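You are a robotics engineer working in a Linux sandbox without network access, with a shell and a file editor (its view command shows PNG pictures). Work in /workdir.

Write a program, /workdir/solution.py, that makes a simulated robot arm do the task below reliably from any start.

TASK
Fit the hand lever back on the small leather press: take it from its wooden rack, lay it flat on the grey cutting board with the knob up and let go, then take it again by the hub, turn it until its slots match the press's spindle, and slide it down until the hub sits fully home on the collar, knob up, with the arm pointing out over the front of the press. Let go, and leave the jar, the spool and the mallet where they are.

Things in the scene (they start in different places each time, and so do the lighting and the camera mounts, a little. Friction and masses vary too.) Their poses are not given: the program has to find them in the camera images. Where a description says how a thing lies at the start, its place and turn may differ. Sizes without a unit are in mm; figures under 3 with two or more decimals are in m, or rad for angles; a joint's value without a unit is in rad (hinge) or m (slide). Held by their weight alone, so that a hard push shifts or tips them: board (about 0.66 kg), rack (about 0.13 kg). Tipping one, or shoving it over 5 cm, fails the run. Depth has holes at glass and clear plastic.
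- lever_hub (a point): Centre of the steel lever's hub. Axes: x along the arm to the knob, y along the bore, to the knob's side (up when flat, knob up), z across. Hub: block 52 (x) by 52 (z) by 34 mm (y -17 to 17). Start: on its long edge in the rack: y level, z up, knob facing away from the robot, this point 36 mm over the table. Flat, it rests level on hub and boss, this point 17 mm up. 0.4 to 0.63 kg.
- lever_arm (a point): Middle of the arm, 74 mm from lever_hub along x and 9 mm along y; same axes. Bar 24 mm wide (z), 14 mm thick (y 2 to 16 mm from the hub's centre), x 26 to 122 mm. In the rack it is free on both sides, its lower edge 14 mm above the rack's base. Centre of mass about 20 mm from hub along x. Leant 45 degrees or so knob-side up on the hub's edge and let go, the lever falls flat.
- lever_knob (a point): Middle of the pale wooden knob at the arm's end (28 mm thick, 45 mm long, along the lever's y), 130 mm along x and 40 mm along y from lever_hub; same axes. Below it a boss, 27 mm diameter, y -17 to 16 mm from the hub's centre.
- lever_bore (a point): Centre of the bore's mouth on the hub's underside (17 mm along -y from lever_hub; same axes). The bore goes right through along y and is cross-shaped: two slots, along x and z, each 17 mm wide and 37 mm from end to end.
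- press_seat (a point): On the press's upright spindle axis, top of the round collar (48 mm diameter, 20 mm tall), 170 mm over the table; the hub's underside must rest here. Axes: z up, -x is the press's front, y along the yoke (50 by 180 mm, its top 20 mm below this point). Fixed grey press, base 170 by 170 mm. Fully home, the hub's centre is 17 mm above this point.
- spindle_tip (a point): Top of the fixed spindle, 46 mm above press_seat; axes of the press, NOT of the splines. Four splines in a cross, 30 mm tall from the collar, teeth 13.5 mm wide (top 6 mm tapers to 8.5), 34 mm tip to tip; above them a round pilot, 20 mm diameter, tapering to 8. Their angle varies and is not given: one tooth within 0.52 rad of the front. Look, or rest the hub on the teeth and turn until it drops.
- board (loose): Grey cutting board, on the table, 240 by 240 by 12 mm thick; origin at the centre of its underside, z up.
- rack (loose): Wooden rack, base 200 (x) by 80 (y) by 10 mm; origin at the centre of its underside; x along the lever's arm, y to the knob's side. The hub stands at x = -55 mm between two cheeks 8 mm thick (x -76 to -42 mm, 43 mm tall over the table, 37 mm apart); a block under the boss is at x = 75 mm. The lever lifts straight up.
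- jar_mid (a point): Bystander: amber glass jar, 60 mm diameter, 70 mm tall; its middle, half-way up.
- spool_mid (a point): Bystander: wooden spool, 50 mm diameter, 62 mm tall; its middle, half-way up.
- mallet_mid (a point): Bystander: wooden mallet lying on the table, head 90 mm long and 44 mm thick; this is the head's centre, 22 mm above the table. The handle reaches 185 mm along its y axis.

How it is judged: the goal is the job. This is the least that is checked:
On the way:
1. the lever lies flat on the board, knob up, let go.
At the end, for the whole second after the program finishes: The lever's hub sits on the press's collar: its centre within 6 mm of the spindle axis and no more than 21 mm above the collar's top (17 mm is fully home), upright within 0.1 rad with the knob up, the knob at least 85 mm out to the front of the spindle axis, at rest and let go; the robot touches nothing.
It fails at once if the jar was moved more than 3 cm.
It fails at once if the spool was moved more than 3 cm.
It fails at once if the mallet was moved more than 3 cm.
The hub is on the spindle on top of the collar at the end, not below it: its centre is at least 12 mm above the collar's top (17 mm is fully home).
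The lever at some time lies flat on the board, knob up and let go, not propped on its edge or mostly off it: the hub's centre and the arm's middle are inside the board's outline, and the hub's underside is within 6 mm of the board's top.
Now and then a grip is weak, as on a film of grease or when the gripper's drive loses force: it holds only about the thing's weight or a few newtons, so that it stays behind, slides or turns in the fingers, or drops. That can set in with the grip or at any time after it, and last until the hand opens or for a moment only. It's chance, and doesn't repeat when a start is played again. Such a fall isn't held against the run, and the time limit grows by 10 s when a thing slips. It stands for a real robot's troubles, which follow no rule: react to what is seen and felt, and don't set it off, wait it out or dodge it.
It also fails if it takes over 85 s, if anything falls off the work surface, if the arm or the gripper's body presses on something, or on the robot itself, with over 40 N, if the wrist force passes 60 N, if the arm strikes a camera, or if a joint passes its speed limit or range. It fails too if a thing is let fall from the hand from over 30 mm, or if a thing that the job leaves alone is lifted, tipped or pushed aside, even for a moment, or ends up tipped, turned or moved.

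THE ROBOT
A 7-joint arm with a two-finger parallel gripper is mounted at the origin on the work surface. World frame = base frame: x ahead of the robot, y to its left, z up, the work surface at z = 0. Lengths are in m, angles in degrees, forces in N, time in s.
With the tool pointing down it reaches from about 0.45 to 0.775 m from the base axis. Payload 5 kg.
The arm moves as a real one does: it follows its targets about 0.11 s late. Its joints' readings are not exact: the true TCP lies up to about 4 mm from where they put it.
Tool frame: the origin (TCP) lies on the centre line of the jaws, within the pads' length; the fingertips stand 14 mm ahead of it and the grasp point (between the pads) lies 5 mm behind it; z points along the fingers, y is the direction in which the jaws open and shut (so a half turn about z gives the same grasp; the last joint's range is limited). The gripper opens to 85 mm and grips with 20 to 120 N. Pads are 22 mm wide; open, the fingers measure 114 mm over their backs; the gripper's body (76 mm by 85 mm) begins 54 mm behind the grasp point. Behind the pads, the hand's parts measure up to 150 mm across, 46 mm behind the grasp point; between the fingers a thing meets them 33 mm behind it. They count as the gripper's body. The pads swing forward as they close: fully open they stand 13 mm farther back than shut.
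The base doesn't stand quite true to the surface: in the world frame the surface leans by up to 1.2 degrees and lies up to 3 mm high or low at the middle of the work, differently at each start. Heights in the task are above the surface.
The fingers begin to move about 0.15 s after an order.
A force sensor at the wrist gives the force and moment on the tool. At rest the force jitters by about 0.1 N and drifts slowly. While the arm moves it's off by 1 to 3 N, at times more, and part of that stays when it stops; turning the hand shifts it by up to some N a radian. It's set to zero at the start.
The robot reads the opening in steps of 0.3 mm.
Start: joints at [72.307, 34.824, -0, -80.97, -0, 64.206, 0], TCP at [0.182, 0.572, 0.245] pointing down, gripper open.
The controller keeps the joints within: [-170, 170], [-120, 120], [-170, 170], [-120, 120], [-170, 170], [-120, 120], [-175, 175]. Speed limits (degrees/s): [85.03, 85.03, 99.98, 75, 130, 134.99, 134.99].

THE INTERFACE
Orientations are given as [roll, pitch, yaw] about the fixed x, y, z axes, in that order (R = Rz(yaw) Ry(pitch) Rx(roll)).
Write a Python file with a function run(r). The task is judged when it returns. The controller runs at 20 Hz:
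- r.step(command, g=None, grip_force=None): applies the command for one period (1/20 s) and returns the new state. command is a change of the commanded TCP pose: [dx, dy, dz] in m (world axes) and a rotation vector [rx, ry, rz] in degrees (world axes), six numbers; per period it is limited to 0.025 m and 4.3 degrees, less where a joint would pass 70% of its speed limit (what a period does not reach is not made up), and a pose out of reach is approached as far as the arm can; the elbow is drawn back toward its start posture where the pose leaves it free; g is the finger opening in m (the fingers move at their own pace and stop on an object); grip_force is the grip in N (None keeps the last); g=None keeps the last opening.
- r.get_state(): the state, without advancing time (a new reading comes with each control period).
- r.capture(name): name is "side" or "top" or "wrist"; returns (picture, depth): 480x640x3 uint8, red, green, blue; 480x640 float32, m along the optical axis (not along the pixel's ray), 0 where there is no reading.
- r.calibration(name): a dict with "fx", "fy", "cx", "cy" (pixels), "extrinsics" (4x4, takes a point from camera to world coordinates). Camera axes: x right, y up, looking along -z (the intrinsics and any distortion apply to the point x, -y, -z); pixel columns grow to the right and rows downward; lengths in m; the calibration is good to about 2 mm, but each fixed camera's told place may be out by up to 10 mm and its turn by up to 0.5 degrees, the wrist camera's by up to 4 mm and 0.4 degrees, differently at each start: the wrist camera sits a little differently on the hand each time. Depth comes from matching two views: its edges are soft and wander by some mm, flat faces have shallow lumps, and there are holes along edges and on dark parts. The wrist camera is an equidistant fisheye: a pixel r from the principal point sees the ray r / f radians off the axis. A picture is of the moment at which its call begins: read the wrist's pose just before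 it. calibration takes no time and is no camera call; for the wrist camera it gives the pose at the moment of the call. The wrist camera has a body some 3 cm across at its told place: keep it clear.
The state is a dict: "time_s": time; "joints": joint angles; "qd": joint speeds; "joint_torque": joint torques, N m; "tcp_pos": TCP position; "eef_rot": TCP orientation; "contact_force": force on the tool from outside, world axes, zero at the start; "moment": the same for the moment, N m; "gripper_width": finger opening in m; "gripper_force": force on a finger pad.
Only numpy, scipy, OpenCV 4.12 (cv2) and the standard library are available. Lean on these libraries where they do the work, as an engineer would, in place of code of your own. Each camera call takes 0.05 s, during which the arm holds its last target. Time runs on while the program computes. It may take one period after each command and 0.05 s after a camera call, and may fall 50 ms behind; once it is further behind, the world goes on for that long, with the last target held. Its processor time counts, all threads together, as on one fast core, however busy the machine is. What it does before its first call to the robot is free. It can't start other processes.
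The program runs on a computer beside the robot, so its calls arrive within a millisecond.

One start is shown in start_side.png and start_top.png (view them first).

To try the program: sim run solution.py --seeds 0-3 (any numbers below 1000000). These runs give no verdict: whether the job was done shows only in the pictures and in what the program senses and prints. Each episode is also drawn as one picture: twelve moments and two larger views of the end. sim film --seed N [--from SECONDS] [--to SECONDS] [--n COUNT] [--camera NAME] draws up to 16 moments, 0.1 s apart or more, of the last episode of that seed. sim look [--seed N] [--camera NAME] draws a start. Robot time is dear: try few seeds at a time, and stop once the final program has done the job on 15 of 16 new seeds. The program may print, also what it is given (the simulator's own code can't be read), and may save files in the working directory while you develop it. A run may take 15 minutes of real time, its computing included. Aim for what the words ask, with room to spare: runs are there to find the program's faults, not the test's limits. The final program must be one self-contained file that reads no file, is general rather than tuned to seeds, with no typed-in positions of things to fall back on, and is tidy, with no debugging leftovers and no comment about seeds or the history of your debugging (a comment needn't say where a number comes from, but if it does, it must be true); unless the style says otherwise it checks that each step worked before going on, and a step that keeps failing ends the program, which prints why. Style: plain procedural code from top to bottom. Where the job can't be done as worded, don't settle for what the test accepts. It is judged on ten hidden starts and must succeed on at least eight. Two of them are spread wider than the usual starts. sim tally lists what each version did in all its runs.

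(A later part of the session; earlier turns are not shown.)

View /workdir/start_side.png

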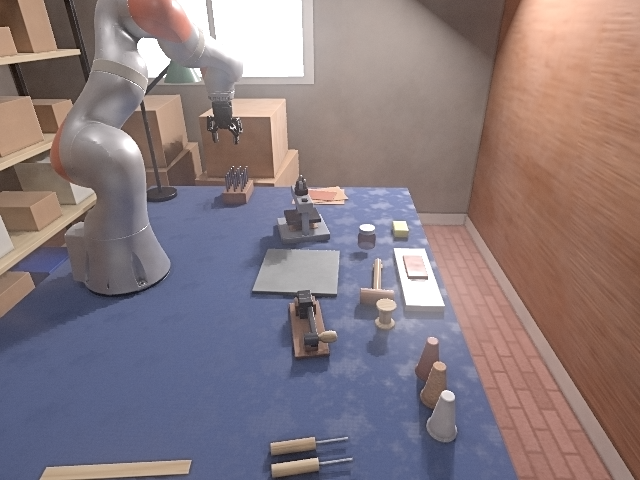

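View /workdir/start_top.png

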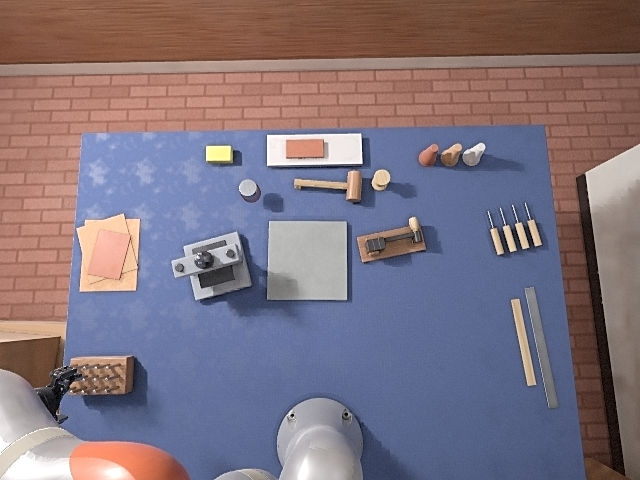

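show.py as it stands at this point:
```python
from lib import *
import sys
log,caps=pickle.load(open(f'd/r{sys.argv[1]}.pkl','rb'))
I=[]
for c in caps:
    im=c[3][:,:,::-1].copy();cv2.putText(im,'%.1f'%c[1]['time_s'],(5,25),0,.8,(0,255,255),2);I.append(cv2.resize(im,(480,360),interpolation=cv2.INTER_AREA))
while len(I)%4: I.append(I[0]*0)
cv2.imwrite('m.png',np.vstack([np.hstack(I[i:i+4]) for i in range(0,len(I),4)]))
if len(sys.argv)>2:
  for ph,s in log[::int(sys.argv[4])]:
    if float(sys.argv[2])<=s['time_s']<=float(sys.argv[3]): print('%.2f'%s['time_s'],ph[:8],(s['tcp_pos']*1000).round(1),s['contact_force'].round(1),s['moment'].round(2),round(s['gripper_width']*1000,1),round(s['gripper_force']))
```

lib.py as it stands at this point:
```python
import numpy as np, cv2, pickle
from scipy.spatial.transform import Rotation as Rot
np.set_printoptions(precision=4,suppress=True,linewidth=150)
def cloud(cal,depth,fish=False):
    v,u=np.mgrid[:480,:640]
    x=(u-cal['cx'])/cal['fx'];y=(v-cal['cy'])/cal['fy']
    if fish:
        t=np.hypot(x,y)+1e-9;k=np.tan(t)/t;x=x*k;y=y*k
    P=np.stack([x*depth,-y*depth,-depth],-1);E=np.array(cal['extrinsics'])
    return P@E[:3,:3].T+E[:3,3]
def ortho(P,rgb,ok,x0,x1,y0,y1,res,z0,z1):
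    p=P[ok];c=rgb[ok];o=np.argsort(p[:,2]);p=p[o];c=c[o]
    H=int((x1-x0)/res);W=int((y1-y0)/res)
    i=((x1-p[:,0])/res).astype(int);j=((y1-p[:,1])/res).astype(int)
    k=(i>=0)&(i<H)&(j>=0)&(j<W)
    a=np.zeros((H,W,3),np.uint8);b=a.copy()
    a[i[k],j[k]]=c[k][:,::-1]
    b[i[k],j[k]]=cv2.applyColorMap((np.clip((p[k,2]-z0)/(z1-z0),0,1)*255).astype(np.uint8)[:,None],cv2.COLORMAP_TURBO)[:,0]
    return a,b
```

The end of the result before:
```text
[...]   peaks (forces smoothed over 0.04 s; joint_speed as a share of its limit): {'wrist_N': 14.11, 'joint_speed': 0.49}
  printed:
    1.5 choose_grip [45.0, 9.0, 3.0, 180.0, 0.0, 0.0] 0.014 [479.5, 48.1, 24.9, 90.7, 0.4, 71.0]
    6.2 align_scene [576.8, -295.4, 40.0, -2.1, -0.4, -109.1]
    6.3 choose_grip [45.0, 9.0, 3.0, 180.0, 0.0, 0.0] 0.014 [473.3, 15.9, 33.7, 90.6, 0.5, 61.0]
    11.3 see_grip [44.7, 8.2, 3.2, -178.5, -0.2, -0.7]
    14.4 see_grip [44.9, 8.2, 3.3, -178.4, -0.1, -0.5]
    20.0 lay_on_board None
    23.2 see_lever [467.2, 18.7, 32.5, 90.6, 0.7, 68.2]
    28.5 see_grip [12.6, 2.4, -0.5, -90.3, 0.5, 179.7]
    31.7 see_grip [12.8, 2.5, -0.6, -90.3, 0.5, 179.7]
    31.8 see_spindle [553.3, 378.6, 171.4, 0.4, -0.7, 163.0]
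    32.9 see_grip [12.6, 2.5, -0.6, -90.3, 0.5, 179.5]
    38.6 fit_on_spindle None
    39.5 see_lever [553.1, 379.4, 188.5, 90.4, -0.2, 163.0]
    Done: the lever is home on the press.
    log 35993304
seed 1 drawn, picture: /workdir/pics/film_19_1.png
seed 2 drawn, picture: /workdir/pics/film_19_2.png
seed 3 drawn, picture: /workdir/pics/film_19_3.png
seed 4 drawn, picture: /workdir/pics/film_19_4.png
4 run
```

View /workdir/pics/film_19_4.png

```bash
cd /workdir; sim film --seed 4 --from 15.5 --to 19.5 --n 12 --camera side;  sim film --seed 4 --from 16.2 --to 19.2 --n 16 --camera wrist; python3 show.py 34476216 25.5 28 2; python3 -c "
from lib import *
I=[]
for s in [0,1,2,4,7,8]:
    I.append(cv2.resize(pickle.load(open(f'd/s{s}.pkl','rb'))['side'][1][150:400,170:420,::-1],None,fx=2.4,fy=2.4,interpolation=cv2.INTER_CUBIC))
cv2.imwrite('m2.png',np.vstack([np.hstack(I[:3]),np.hstack(I[3:6])]))"
```

View /workdir/m2.png

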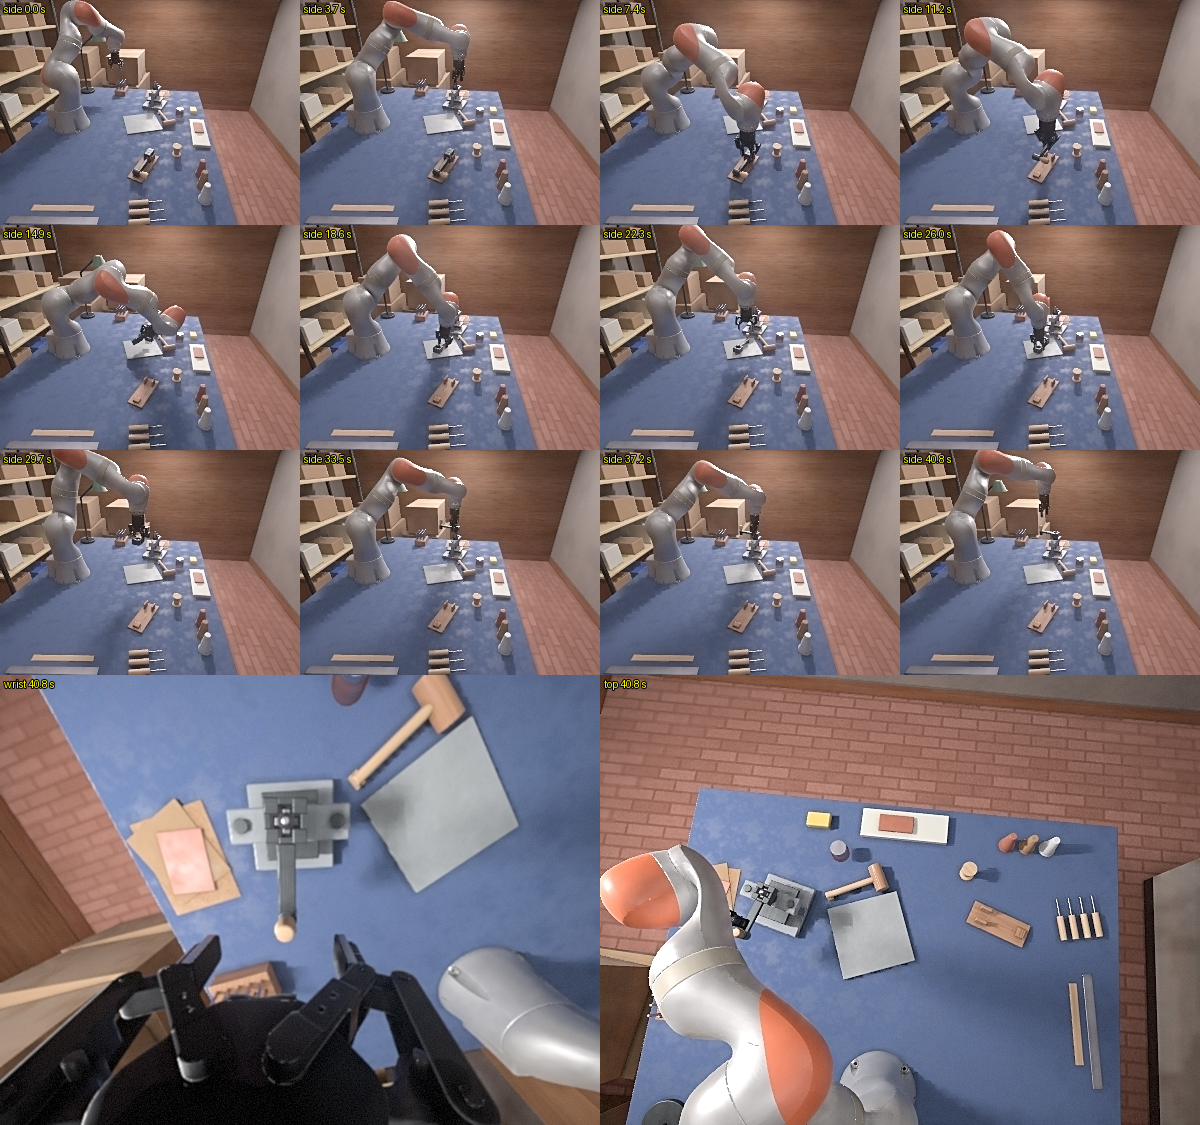

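```text
picture: /workdir/pics/part_0_4.png
picture: /workdir/pics/part_1_4.png
25.57 see_leve [557.  -86.2  32.5] [-0.1 -0.9 -0.2] [-0.03  0.04 -0.01] 53.1 0
25.68 see_leve [557.  -86.3  32.6] [-1.1 -0.9  5.3] [-0.18  0.35  0.01] 51.7 20
25.77 see_leve [557.  -86.3  32.7] [-0.5 -0.9  3. ] [-0.18  0.21  0.01] 51.7 20
25.88 see_leve [557.  -86.2  32.6] [-0.5 -0.9  2.6] [-0.18  0.19  0.01] 51.7 20
25.98 see_leve [557.  -86.3  32.6] [-0.4 -1.   2.5] [-0.18  0.19  0.01] 51.7 20
26.07 see_leve [557.  -86.3  32.6] [-0.2 -1.   1.5] [-0.18  0.14 -0.02] 51.7 21
26.18 see_leve [557.  -86.3  32.6] [-0.1 -0.8  1.5] [-0.17  0.14 -0.01] 51.4 40
26.27 see_leve [557.  -86.2  32.6] [-0.2 -0.9  1.4] [-0.17  0.14 -0.01] 51.4 40
26.38 see_leve [557.  -86.3  32.6] [-0.1 -0.9  1.4] [-0.17  0.14 -0.01] 51.4 40
26.48 see_leve [557.  -86.3  32.6] [-0.2 -0.9  1.2] [-0.18  0.13 -0.01] 51.4 40
26.57 see_leve [557.  -86.2  32.6] [-0.  -1.   0.6] [-0.18  0.1  -0.  ] 51.4 39
26.68 see_leve [556.9 -86.2  33.1] [ 0.3 -0.7 -4.4] [-0.07  0.    0.01] 51.4 39
26.77 see_leve [556.7 -86.2  36.8] [ 0.5 -0.7 -4.7] [-0.06  0.07  0.  ] 51.4 34
26.88 see_leve [556.5 -86.2  45.3] [-0.1 -1.2 -3.1] [-0.14  0.13 -0.01] 51.4 25
26.98 see_leve [556.3 -86.3  56.5] [-0.8 -1.3 -2.5] [-0.    0.   -0.01] 47.4 0
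27.07 see_leve [556.3 -86.2  68.5] [-0.3 -1.3 -0.6] [-0.02  0.04 -0.01] 31.9 0
27.18 see_leve [556.1 -86.2  80.4] [-0.3 -1.1 -0.5] [-0.02  0.04 -0.01] 15.8 0
27.27 free_han [555.9 -86.2  92.1] [-1.   0.1  1.6] [-0.02  0.04 -0.  ] 0.9 0
27.38 free_han [556.  -86.3  97.4] [-0.1 -0.8  0.8] [-0.02  0.04 -0.01] 0.0 0
27.48 free_han [555.8 -86.3  97.9] [-0.2 -0.8 -0.2] [-0.02  0.04 -0.01] 0.0 0
27.57 free_han [555.8 -86.2  98. ] [-0.2 -0.9 -0.4] [-0.02  0.04 -0.01] 0.0 0
27.68 free_han [555.8 -86.2  97.9] [-0.2 -0.9 -0.3] [-0.02  0.04 -0.01] 0.0 0
27.77 free_han [555.8 -86.3  97.9] [-0.1 -0.9 -0.3] [-0.02  0.03 -0.01] 0.0 0
27.88 free_han [555.8 -86.3  97.9] [-0.1 -1.  -0.3] [-0.02  0.03 -0.01] 13.2 0
27.98 free_han [555.8 -86.2  97.9] [-0.1 -1.  -0.4] [-0.02  0.05  0.  ] 25.8 0
```

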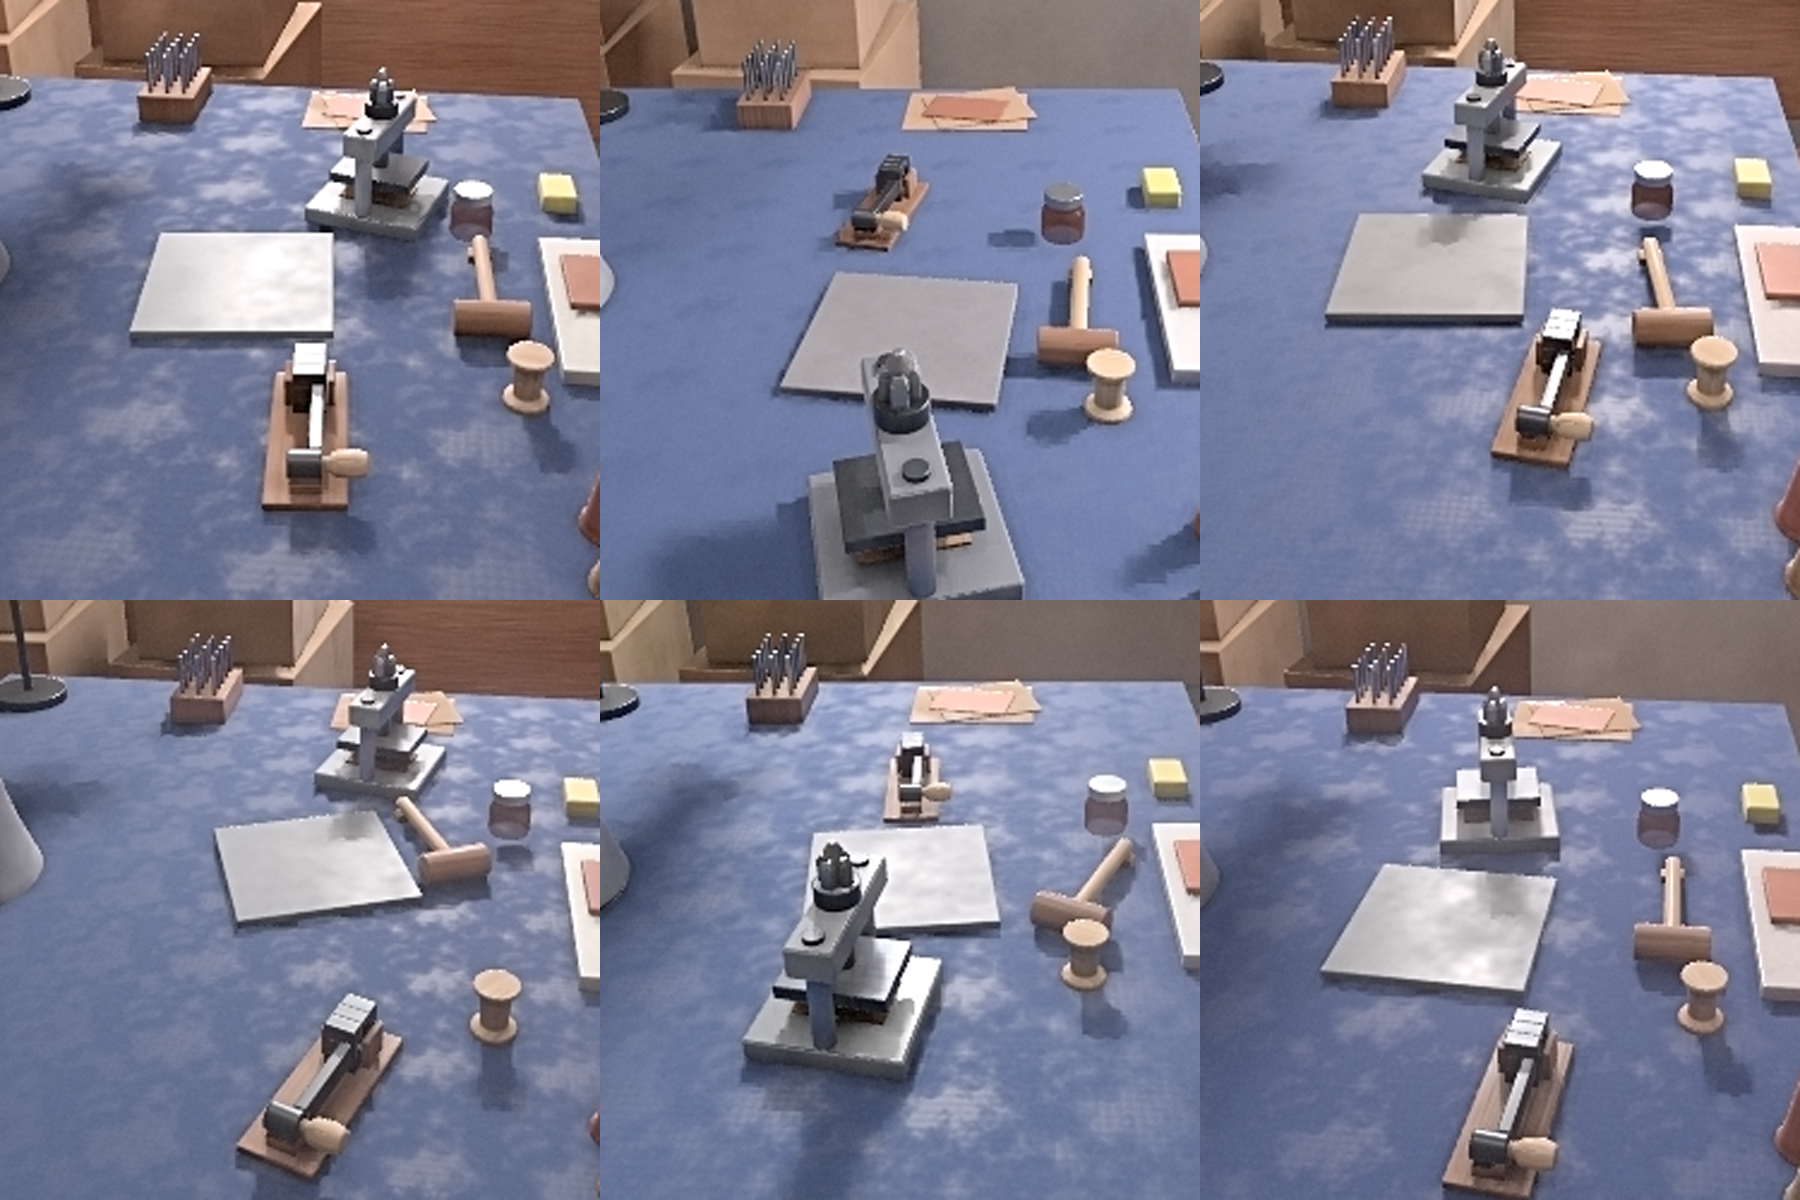

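View /workdir/pics/part_1_4.png

```bash
cd /workdir; cat > inj.sh <<'E'
# seed time steps extra
cat solution.py wrap.py > devf$1.py; cat >> devf$1.py <<X
def _FAULT(s,c,g,f):
    st=s.r.get_state()
    if st['time_s']>$2:
        s.k=getattr(s,'k',0)+1
        if s.k==1: s.w=st['gripper_width']
        if s.k<=$3: g=s.w+$4
        elif s.k==$3+1: g=0
    return c,g,f
X
sim run devf$1.py --seeds $1
E
bash inj.sh 1 11.0 6 0.02; bash inj.sh 2 30.5 6 0.02; bash inj.sh 4 12.5 1 0.004
```

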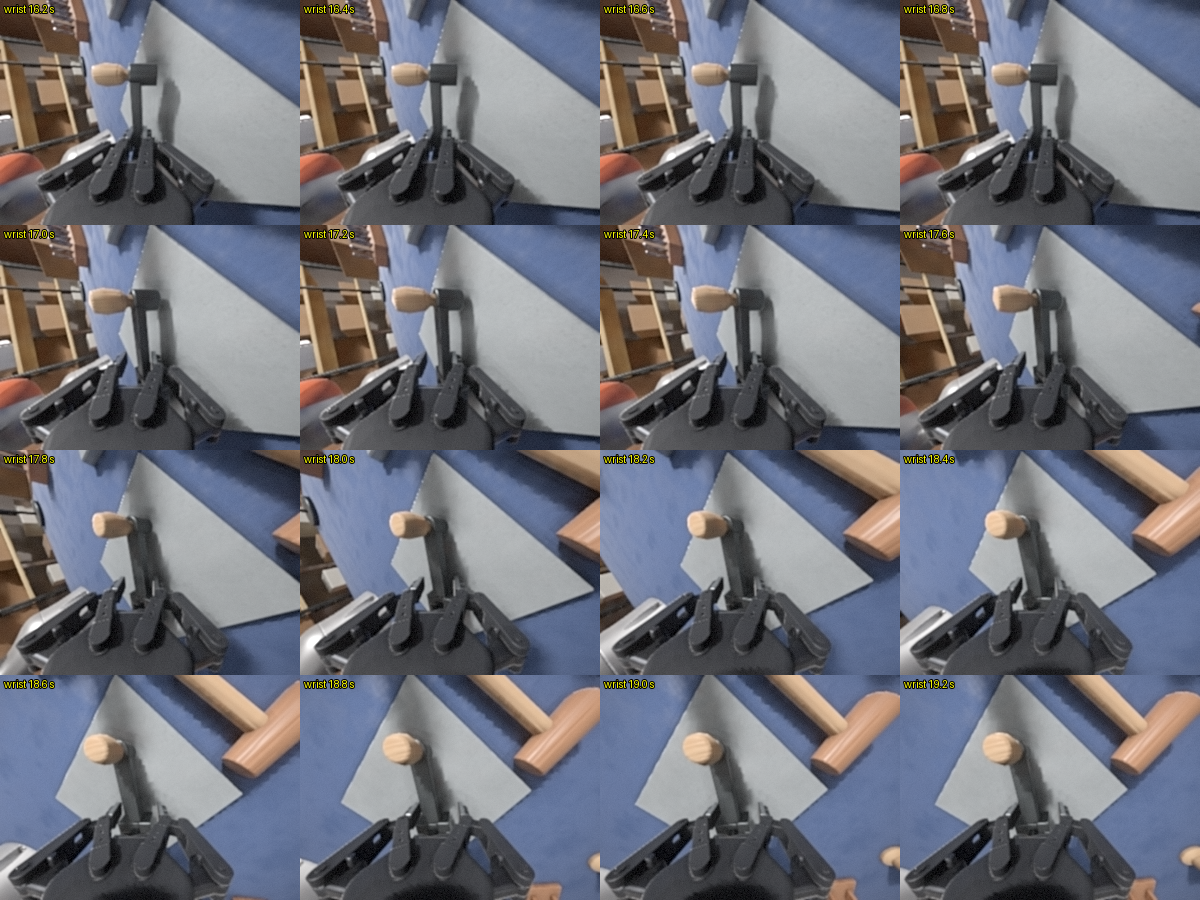

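```text
seed 1: ran (17.41 s, 2.56 s of it while the program computed)
  peaks (forces smoothed over 0.04 s; joint_speed as a share of its limit): {'wrist_N': 6.88, 'joint_speed': 0.51}
  printed:
    1.6 choose_grip [45.0, 9.0, 3.0, 180.0, 0.0, 0.0] 0.014 [554.1, -103.4, 19.7, 90.5, -1.0, 134.0]
    4.7 align_scene [466.8, 283.4, 40.7, -2.3, -0.1, -101.2]
    4.7 choose_grip [45.0, 9.0, 3.0, 180.0, 0.0, 0.0] 0.014 [552.6, -120.0, 30.0, 90.5, -1.0, 134.0]
    9.7 see_grip [44.8, 5.4, 3.1, -178.8, 0.1, -1.4]
    Recovering: the lever slipped out of the fingers
    12.5 free_hand [475.1, 68.7, 145.7, -14.1, 20.8, 5.7]
    16.0 see_lever [455.6, 68.5, 21.3, 89.8, 1.2, -7.9]
    Stopped: the lever lies where the hand cannot take it.
    log 36421721
seed 1 drawn, picture: /workdir/pics/film_20_1.png
1 run
seed 2: ran (35.73 s, 2.93 s of it while the program computed)
  peaks (forces smoothed over 0.04 s; joint_speed as a share of its limit): {'wrist_N': 8.74, 'joint_speed': 0.49}
  printed:
    1.7 choose_grip [45.0, 9.0, 3.0, 180.0, 0.0, 0.0] 0.014 [486.2, -12.6, 37.8, 89.4, -0.8, 103.0]
    6.4 align_scene [597.7, -152.8, 35.6, -1.7, 0.7, -98.0]
    6.4 choose_grip [45.0, 9.0, 3.0, 180.0, 0.0, 0.0] 0.014 [483.3, -15.9, 30.3, 89.6, -0.9, 93.0]
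    11.4 see_grip [45.2, 8.4, 3.0, -178.9, 0.2, 0.0]
    14.9 see_grip [45.4, 8.4, 2.9, -178.7, 0.0, 0.1]
    20.4 lay_on_board None
    23.6 see_lever [474.6, -9.6, 30.0, 90.3, -0.3, 98.5]
    28.9 see_grip [12.5, 2.2, -0.4, -90.2, -0.0, -180.0]
    Recovering: the lever is not seen in the hand
    32.5 free_hand [403.3, 333.8, 266.7, 89.2, 0.1, 165.0]
    34.4 see_lever [469.2, -37.9, 35.3, -89.8, -10.5, -93.0]
    Stopped: the lever lies knob down, and this program cannot turn it over.
    log 35328369
seed 2 drawn, picture: /workdir/pics/film_21_2.png
1 run
seed 4: ran (63.71 s, 4.11 s of it while the program computed)
  peaks (forces smoothed over 0.04 s; joint_speed as a share of its limit): {'wrist_N': 30.5, 'joint_speed': 0.65}
  printed:
    1.8 choose_grip [45.0, 9.0, 3.0, 180.0, 0.0, 0.0] 0.014 [479.5, 48.1, 24.9, 90.7, 0.4, 71.0]
    6.5 align_scene [577.0, -295.6, 39.9, -2.0, -0.4, -109.3]
    6.5 choose_grip [45.0, 9.0, 3.0, 180.0, 0.0, 0.0] 0.014 [473.3, 15.8, 33.7, 90.6, 0.5, 61.0]
    11.5 see_grip [44.9, 8.2, 3.1, -178.3, -0.3, -0.4]
    14.7 see_grip [37.9, 7.9, -2.4, 178.1, 2.5, 0.8]
    Recovering: the hand bumped into something
    23.6 free_hand [481.8, 11.8, 58.1, 0.6, 0.5, 61.0]
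    27.4 see_lever [485.8, 16.9, 41.5, -1.0, 0.5, 60.9]
    27.6 choose_grip [45.0, 9.0, 3.0, 180.0, 0.0, 0.0] 0.014 [473.3, 15.8, 32.6, 90.6, 0.5, 61.0]
    35.6 see_grip [44.6, 8.0, 3.7, -178.5, -0.1, -0.2]
    37.1 see_grip [44.3, 8.1, 3.3, -178.3, -0.4, -0.1]
    42.7 lay_on_board None
    45.9 see_lever [466.9, 18.6, 32.7, 90.2, 0.8, 67.9]
    51.1 see_grip [12.8, 2.5, -0.5, -90.1, 0.6, 179.7]
    54.3 see_grip [12.7, 2.6, -0.4, -90.1, 0.5, 179.5]
    54.4 see_spindle [553.3, 378.8, 171.5, 0.4, -0.7, 161.9]
    55.6 see_grip [12.6, 2.7, -0.6, -89.8, 0.5, 179.6]
    61.4 fit_on_spindle None
    62.3 see_lever [553.5, 379.7, 188.7, 90.1, 0.0, 162.0]
    Done: the lever is home on the press.
    log 35993304
seed 4 drawn, picture: /workdir/pics/film_22_4.png
1 run
```

View /workdir/pics/film_20_1.png

View /workdir/pics/film_21_2.png

```bash
cd /workdir; python3 show.py 35993304 14.6 36 5; python3 show.py 35328369 30.3 32.5 3; cp d/r36421721.pkl d/dropA.pkl; cp d/r35328369.pkl d/dropB.pkl
```

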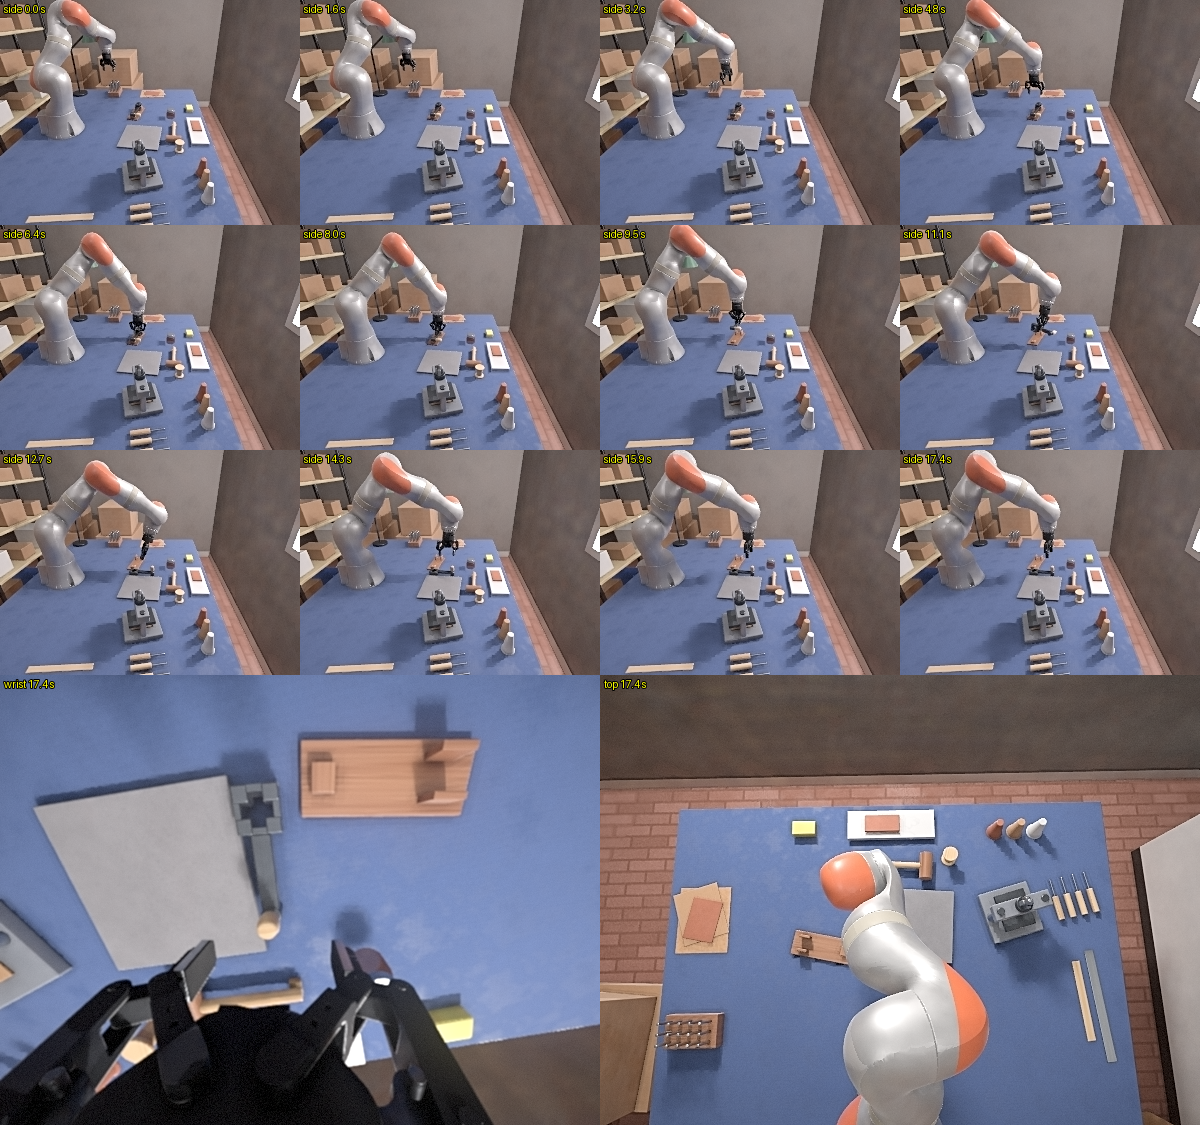

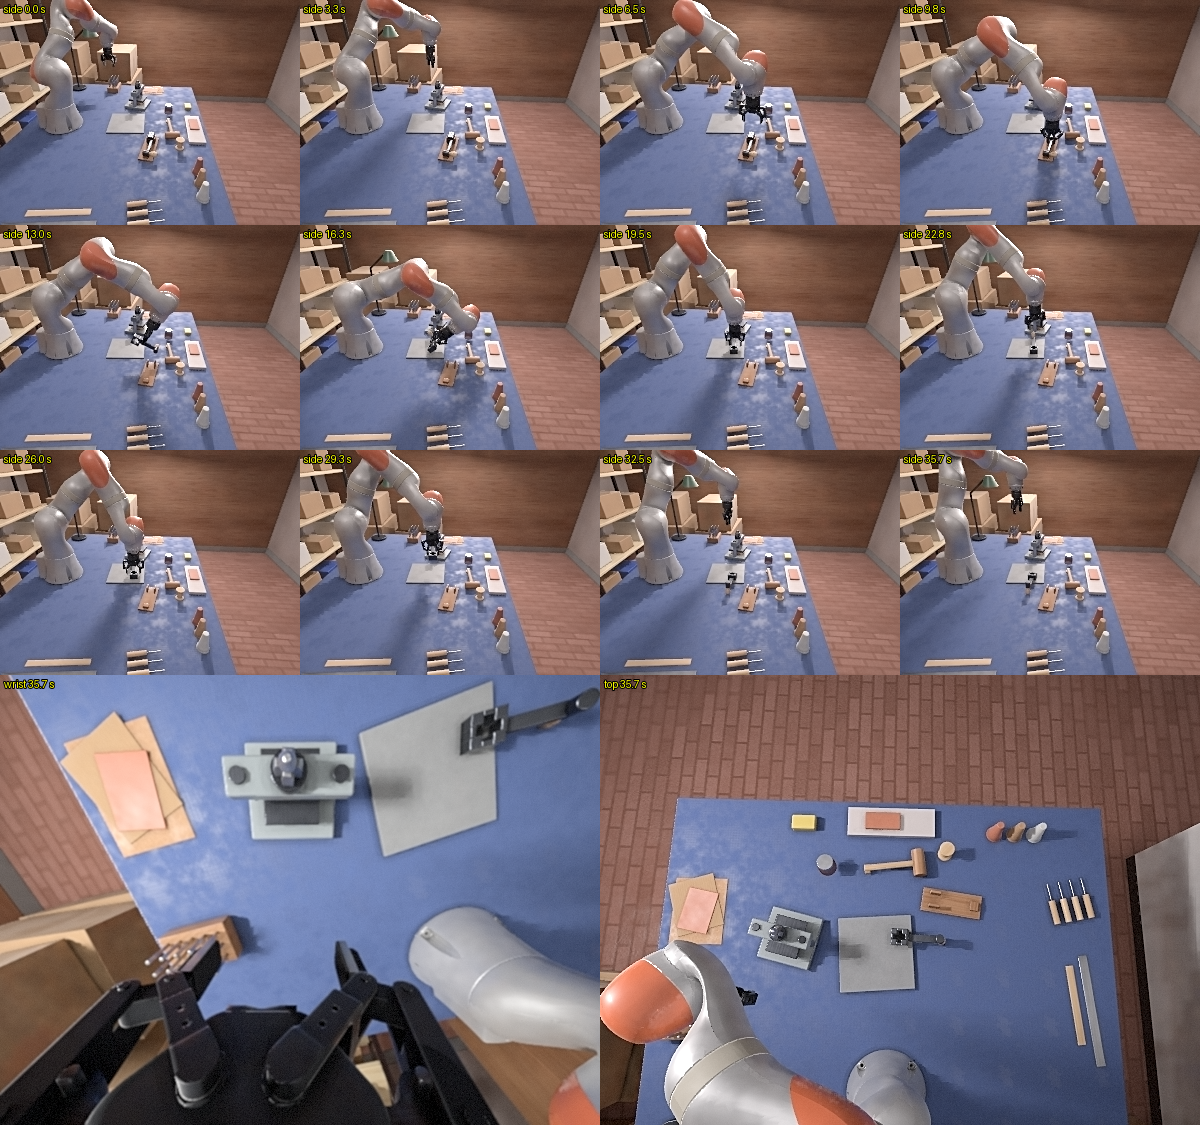

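```text
14.93 see_grip [479.   64.7 126.1] [ 0.6 -0.2 -3.8] [-0.75 -1.54  0.01] 10.9 82
15.18 see_grip [476.5  63.4 105.5] [ 0.4 -0.3 -5.8] [-0.74 -1.59  0.02] 10.9 82
15.43 see_grip [473.8  62.   81.8] [ 0.6 -0.2 -4.6] [-0.69 -1.58  0.02] 10.9 82
15.68 see_grip [471.1  61.1  63. ] [ 6.5  4.4 35.2] [ 2.41  4.31 -1.02] 10.9 86
15.93 free_han [472.  61.  67.] [ 0.6 -0.2 -4.7] [-0.65 -1.57  0.02] 10.9 82
16.18 free_han [471.9  61.   67.2] [ 0.3 -0.1 -5.7] [-0.67 -1.63  0.01] 10.9 82
16.43 free_han [472.2  61.1  93.3] [ 0.3  0.2 -6.3] [-0.68 -1.66  0.02] 10.9 82
16.68 free_han [473.3  61.3 149.2] [ 1.4 -1.  -2.1] [-0.57 -1.41  0.01] 10.9 82
16.93 free_han [473.4  61.3 164.5] [ 0.6 -0.2 -4.5] [-0.64 -1.57  0.02] 10.9 82
17.18 free_han [473.8  61.2 164.5] [ 1.2 -0.2 -6. ] [-0.66 -1.58  0.02] 10.9 82
17.43 free_han [480.2  59.9 166.9] [ 0.4 -0.6 -4.7] [-0.46 -1.19  0.01] 10.9 82
17.68 free_han [488.6  57.7 170.3] [ 0.8  0.1 -4.4] [-0.18 -0.64  0.01] 10.9 82
17.93 free_han [495.6  55.9 173.4] [-1.3  1.5 -4.5] [ 0.09 -0.11 -0.  ] 10.9 82
18.18 free_han [496.8  55.6 173.9] [-0.2  0.  -5.2] [ 0.1  -0.04 -0.  ] 10.9 82
18.43 free_han [496.8  55.6 170.7] [-0.4  0.3 -4.9] [ 0.1  -0.03 -0.  ] 10.9 82
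18.68 free_han [496.7  55.5 163.3] [-0.6  0.5 -5.2] [ 0.1  -0.02 -0.01] 10.9 82
18.93 free_han [496.6  55.5 155.8] [-0.1  0.3 -4.8] [ 0.11 -0.04  0.  ] 10.9 82
19.18 free_han [496.5  55.4 148.3] [-0.   0.4 -5.3] [ 0.11 -0.04 -0.01] 10.9 82
19.43 free_han [496.4  55.4 140.8] [-0.4  0.2 -5.3] [ 0.1  -0.04 -0.  ] 10.9 82
19.68 free_han [496.3  55.4 133.3] [-0.   0.  -4.9] [ 0.1  -0.03 -0.  ] 10.9 82
19.93 free_han [496.1  55.4 125.8] [ 0.1  0.4 -5. ] [ 0.11 -0.03 -0.  ] 10.9 82
20.18 free_han [496.1  55.4 118.3] [ 0.2  0.2 -4.8] [ 0.1  -0.03  0.  ] 10.9 82
20.43 free_han [496.   55.4 110.8] [ 0.1  0.2 -5.4] [ 0.11 -0.04  0.  ] 10.9 82
20.68 free_han [495.9  55.4 103.3] [-0.3 -0.1 -4.9] [ 0.11 -0.04 -0.  ] 10.9 82
20.93 free_han [495.7  55.3  95.8] [-0.6  0.1 -5.2] [ 0.11 -0.03 -0.  ] 10.9 82
21.18 free_han [495.6  55.3  88.3] [-0.3  0.5 -5.2] [ 0.11 -0.04 -0.  ] 10.9 82
21.43 free_han [495.6  55.3  80.8] [-0.   0.2 -5. ] [ 0.1  -0.03 -0.  ] 10.9 82
21.68 free_han [495.4  55.2  73.3] [-0.2  0.5 -4.9] [ 0.11 -0.04 -0.  ] 10.9 82
21.93 free_han [495.3  55.2  65.8] [-0.3  0.2 -4.5] [ 0.1  -0.04 -0.  ] 10.9 82
22.18 free_han [495.4  55.1  62.7] [ 0.1 -0.1 -0.7] [-0.26 -0.01  0.01] 10.9 82
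22.43 free_han [495.8  55.5  61.1] [-2.6 -0.5 19.5] [-0.81  0.55 -0.06] 10.9 85
22.68 free_han [495.4  55.2  61.5] [-0.1  0.2  0. ] [ 0.01 -0.01  0.  ] 31.9 0
22.93 free_han [495.4  55.2  61.7] [-0.1  0.1 -0.9] [ 0.01 -0.02 -0.01] 37.0 0
23.18 free_han [495.6  55.2  87.7] [-0.1  1.  -1.8] [ 0.01 -0.01 -0.  ] 37.0 0
23.43 free_han [496.7  55.5 130.7] [-0.   0.5  1.9] [ 0.01 -0.02  0.  ] 37.0 0
23.68 free_han [496.4  55.4 134.3] [-0.   0.2  0.1] [ 0.01 -0.01 -0.  ] 37.0 0
23.93 free_han [496.8  55.9 134.5] [-0.2 -0.4 -0.7] [ 0. -0.  0.] 57.4 0
24.18 free_han [499.6  59.  136.1] [ 1.3  1.2 -0.4] [ 0.02 -0.01 -0.01] 85.0 0
24.43 free_han [502.7  62.7 138. ] [ 0.5  0.9 -0.7] [ 0.03 -0.   -0.01] 85.0 0
24.68 free_han [505.8  66.4 139.8] [ 0.3  2.2 -0.8] [ 0.04 -0.01 -0.01] 85.0 0
24.93 free_han [508.9  70.1 141.7] [ 0.2  0.4 -0.1] [ 0.05 -0.02 -0.01] 85.0 0
25.18 free_han [511.9  73.9 143.6] [ 0.7  2.2 -0.2] [ 0.06 -0.02 -0.02] 85.0 0
25.43 free_han [515.   77.7 145.5] [ 1.1  1.9 -0.8] [ 0.05 -0.03 -0.02] 85.0 0
25.68 free_han [517.9  81.5 147.4] [ 1.2  1.9 -0.5] [ 0.06 -0.05 -0.03] 85.0 0
25.93 free_han [520.9  85.4 149.2] [1.7 1.2 0.1] [ 0.06 -0.05 -0.03] 85.0 0
26.18 free_han [523.8  89.4 151.1] [1.9 1.6 0.2] [ 0.04 -0.06 -0.02] 85.0 0
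26.43 free_han [526.7  93.3 152.9] [2.1 1.8 0.5] [ 0.05 -0.07 -0.03] 85.0 0
26.68 free_han [527.8  94.9 153.7] [2.4 1.3 0.1] [ 0.04 -0.06 -0.03] 85.0 0
27.72 choose_g [527.8  94.9 153.6] [2.3 1.3 0.1] [ 0.04 -0.07 -0.03] 85.0 0
27.97 choose_g [526.7  93.5 153.6] [ 2.1  1.8 -0.2] [ 0.04 -0.07 -0.03] 51.1 0
28.22 choose_g [524.   90.1 153.7] [1.5 2.1 0. ] [ 0.04 -0.05 -0.02] 41.9 0
28.47 choose_g [521.2  86.7 153.7] [1.4 2.3 0.3] [ 0.06 -0.05 -0.03] 41.9 0
28.72 choose_g [518.5  83.4 153.7] [1.1 0.8 0.3] [ 0.06 -0.03 -0.03] 41.9 0
28.97 choose_g [515.8  80.1 153.7] [0.2 2.2 0.1] [ 0.07 -0.02 -0.02] 41.9 0
29.22 choose_g [513.   76.8 153.8] [-0.   1.7 -0.2] [ 0.07 -0.01 -0.02] 41.9 0
29.47 choose_g [510.2  73.5 153.8] [0.7 1.5 0.3] [ 0.06 -0.   -0.02] 41.9 0
29.72 choose_g [507.3  70.3 153.8] [0.4 1.  0.3] [ 0.05  0.01 -0.01] 41.9 0
29.97 choose_g [504.4  67.2 153.8] [0.  0.6 0.3] [ 0.04  0.01 -0.01] 41.9 0
30.22 choose_g [501.5  64.  153.9] [ 0.4  0.7 -0.1] [ 0.03  0.01 -0.01] 41.9 0
30.47 choose_g [499.5  61.7 153.9] [ 0.3  0.5 -0.2] [0.02 0.02 0.01] 41.9 0
30.72 choose_g [499.3  61.5 153.9] [-0.1  0.4  0.2] [0.03 0.02 0.  ] 41.9 0
30.97 choose_g [499.6  61.5 133.9] [0.2 0.8 0.9] [0.02 0.02 0.  ] 41.9 0
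31.22 choose_g [499.   61.5  95.5] [ 0.2  0.1 -1.3] [ 0.02  0.02 -0.  ] 41.9 0
31.47 choose_g [499.3  61.5  93.8] [-0.1  0.3  0.3] [ 0.02  0.02 -0.01] 41.9 0
31.72 choose_g [499.5  61.4  85.6] [-0.6  0.4  1. ] [ 0.02  0.01 -0.  ] 41.9 0
31.97 choose_g [499.7  61.1  66.8] [-0.  -0.  -0.4] [ 0.02  0.02 -0.  ] 41.9 0
32.22 choose_g [499.8  60.7  48.8] [-0.2  0.3 -0.7] [ 0.02  0.02 -0.  ] 41.9 0
32.47 choose_g [499.9  60.7  43.9] [-0.2  0.4 -0.2] [ 0.03  0.02 -0.  ] 41.9 0
32.72 choose_g [499.9  60.6  43.9] [-0.   0.4 -0.3] [ 0.03  0.02 -0.  ] 36.2 0
32.97 choose_g [499.9  60.6  43.9] [-0.1  0.4 -0.1] [ 0.03  0.02 -0.01] 19.2 0
33.22 choose_g [499.9  60.7  43.9] [-0.4  0.5  1.3] [ 0.05  0.17 -0.  ] 13.5 23
33.47 choose_g [499.9  60.6  43.9] [-0.4  0.4  1.5] [ 0.04  0.17 -0.01] 13.5 23
33.72 choose_g [499.9  60.6  43.9] [-0.5  0.5  2.7] [ 0.03  0.22 -0.01] 13.2 39
33.97 choose_g [499.9  60.7  44. ] [-0.6  0.5  3.9] [ 0.01  0.26 -0.02] 12.6 80
34.22 choose_g [499.8  60.6  44.5] [-0.1  0.1 -6.2] [ 0.18  0.01 -0.  ] 12.6 78
34.47 choose_g [499.9  60.7  61.2] [-0.2  0.1 -6. ] [ 0.17 -0.   -0.  ] 12.6 78
34.72 choose_g [500.4  60.7  89.2] [-0.3 -0.1 -5.5] [0.17 0.01 0.  ] 12.6 78
34.97 choose_g [500.8  60.8 117.2] [ 0.1 -0.9 -4.9] [ 0.16  0.   -0.  ] 12.6 78
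35.22 choose_g [501.1  60.9 133.4] [-0.1  0.2 -4.6] [ 0.17 -0.    0.  ] 12.6 78
35.70 lay_on_b [501.   60.9 134. ] [-0.5  0.5 -5.3] [0.19 0.01 0.  ] 12.6 78
35.95 lay_on_b [497.7  61.4 133. ] [-0.1 -0.7 -4.6] [ 0.04 -0.25 -0.  ] 12.6 78
30.39 fit_on_s [475.1  46.1 271.1] [-1.  -1.6 -6.6] [-0.1  -0.07 -0.01] 50.8 84
30.54 fit_on_s [474.5  92.7 270.6] [-0.9  1.4 -7.3] [-0.02 -0.08 -0.01] 50.8 84
30.69 fit_on_s [469.2 140.2 270.3] [-2.2 -0.3 -5.5] [-0.02 -0.08 -0.01] 50.8 84
30.84 fit_on_s [459.3 187.4 270. ] [-1.2 -0.9  0.3] [-0.01 -0.04 -0.01] 70.0 0
30.99 fit_on_s [444.4 234.1 269.6] [-0.6 -0.9  0.3] [-0.   -0.03 -0.01] 70.9 0
31.14 fit_on_s [424.7 279.6 269.3] [-0.3  0.  -0.4] [ 0.01 -0.02 -0.  ] 50.2 0
31.29 fit_on_s [403.1 319.  268.9] [-2.   1.4 -0.2] [0.14 0.08 0.  ] 27.6 0
31.44 fit_on_s [392.7 335.3 268.7] [-0.9  0.5  0.1] [ 0.06  0.05 -0.01] 4.9 0
31.59 fit_on_s [391.7 336.8 268.7] [-0.9 -0.4 -0.2] [-0.01  0.   -0.01] 0.0 0
31.79 free_han [391.7 336.8 268.7] [-0.8 -0.4 -0.1] [-0.01 -0.   -0.01] 0.0 0
31.94 free_han [391.7 336.9 268.7] [-0.8 -0.3 -0.1] [-0.01  0.   -0.01] 0.0 0
32.09 free_han [391.7 336.9 268.8] [-0.9 -0.4 -0.1] [-0.01 -0.01 -0.01] 0.0 0
32.24 free_han [391.7 336.9 268.7] [-0.8 -0.4 -0.1] [-0.02 -0.   -0.01] 6.0 0
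32.39 free_han [391.7 336.8 268.7] [-0.9 -0.3 -0.1] [-0.01 -0.   -0.  ] 25.8 0
```

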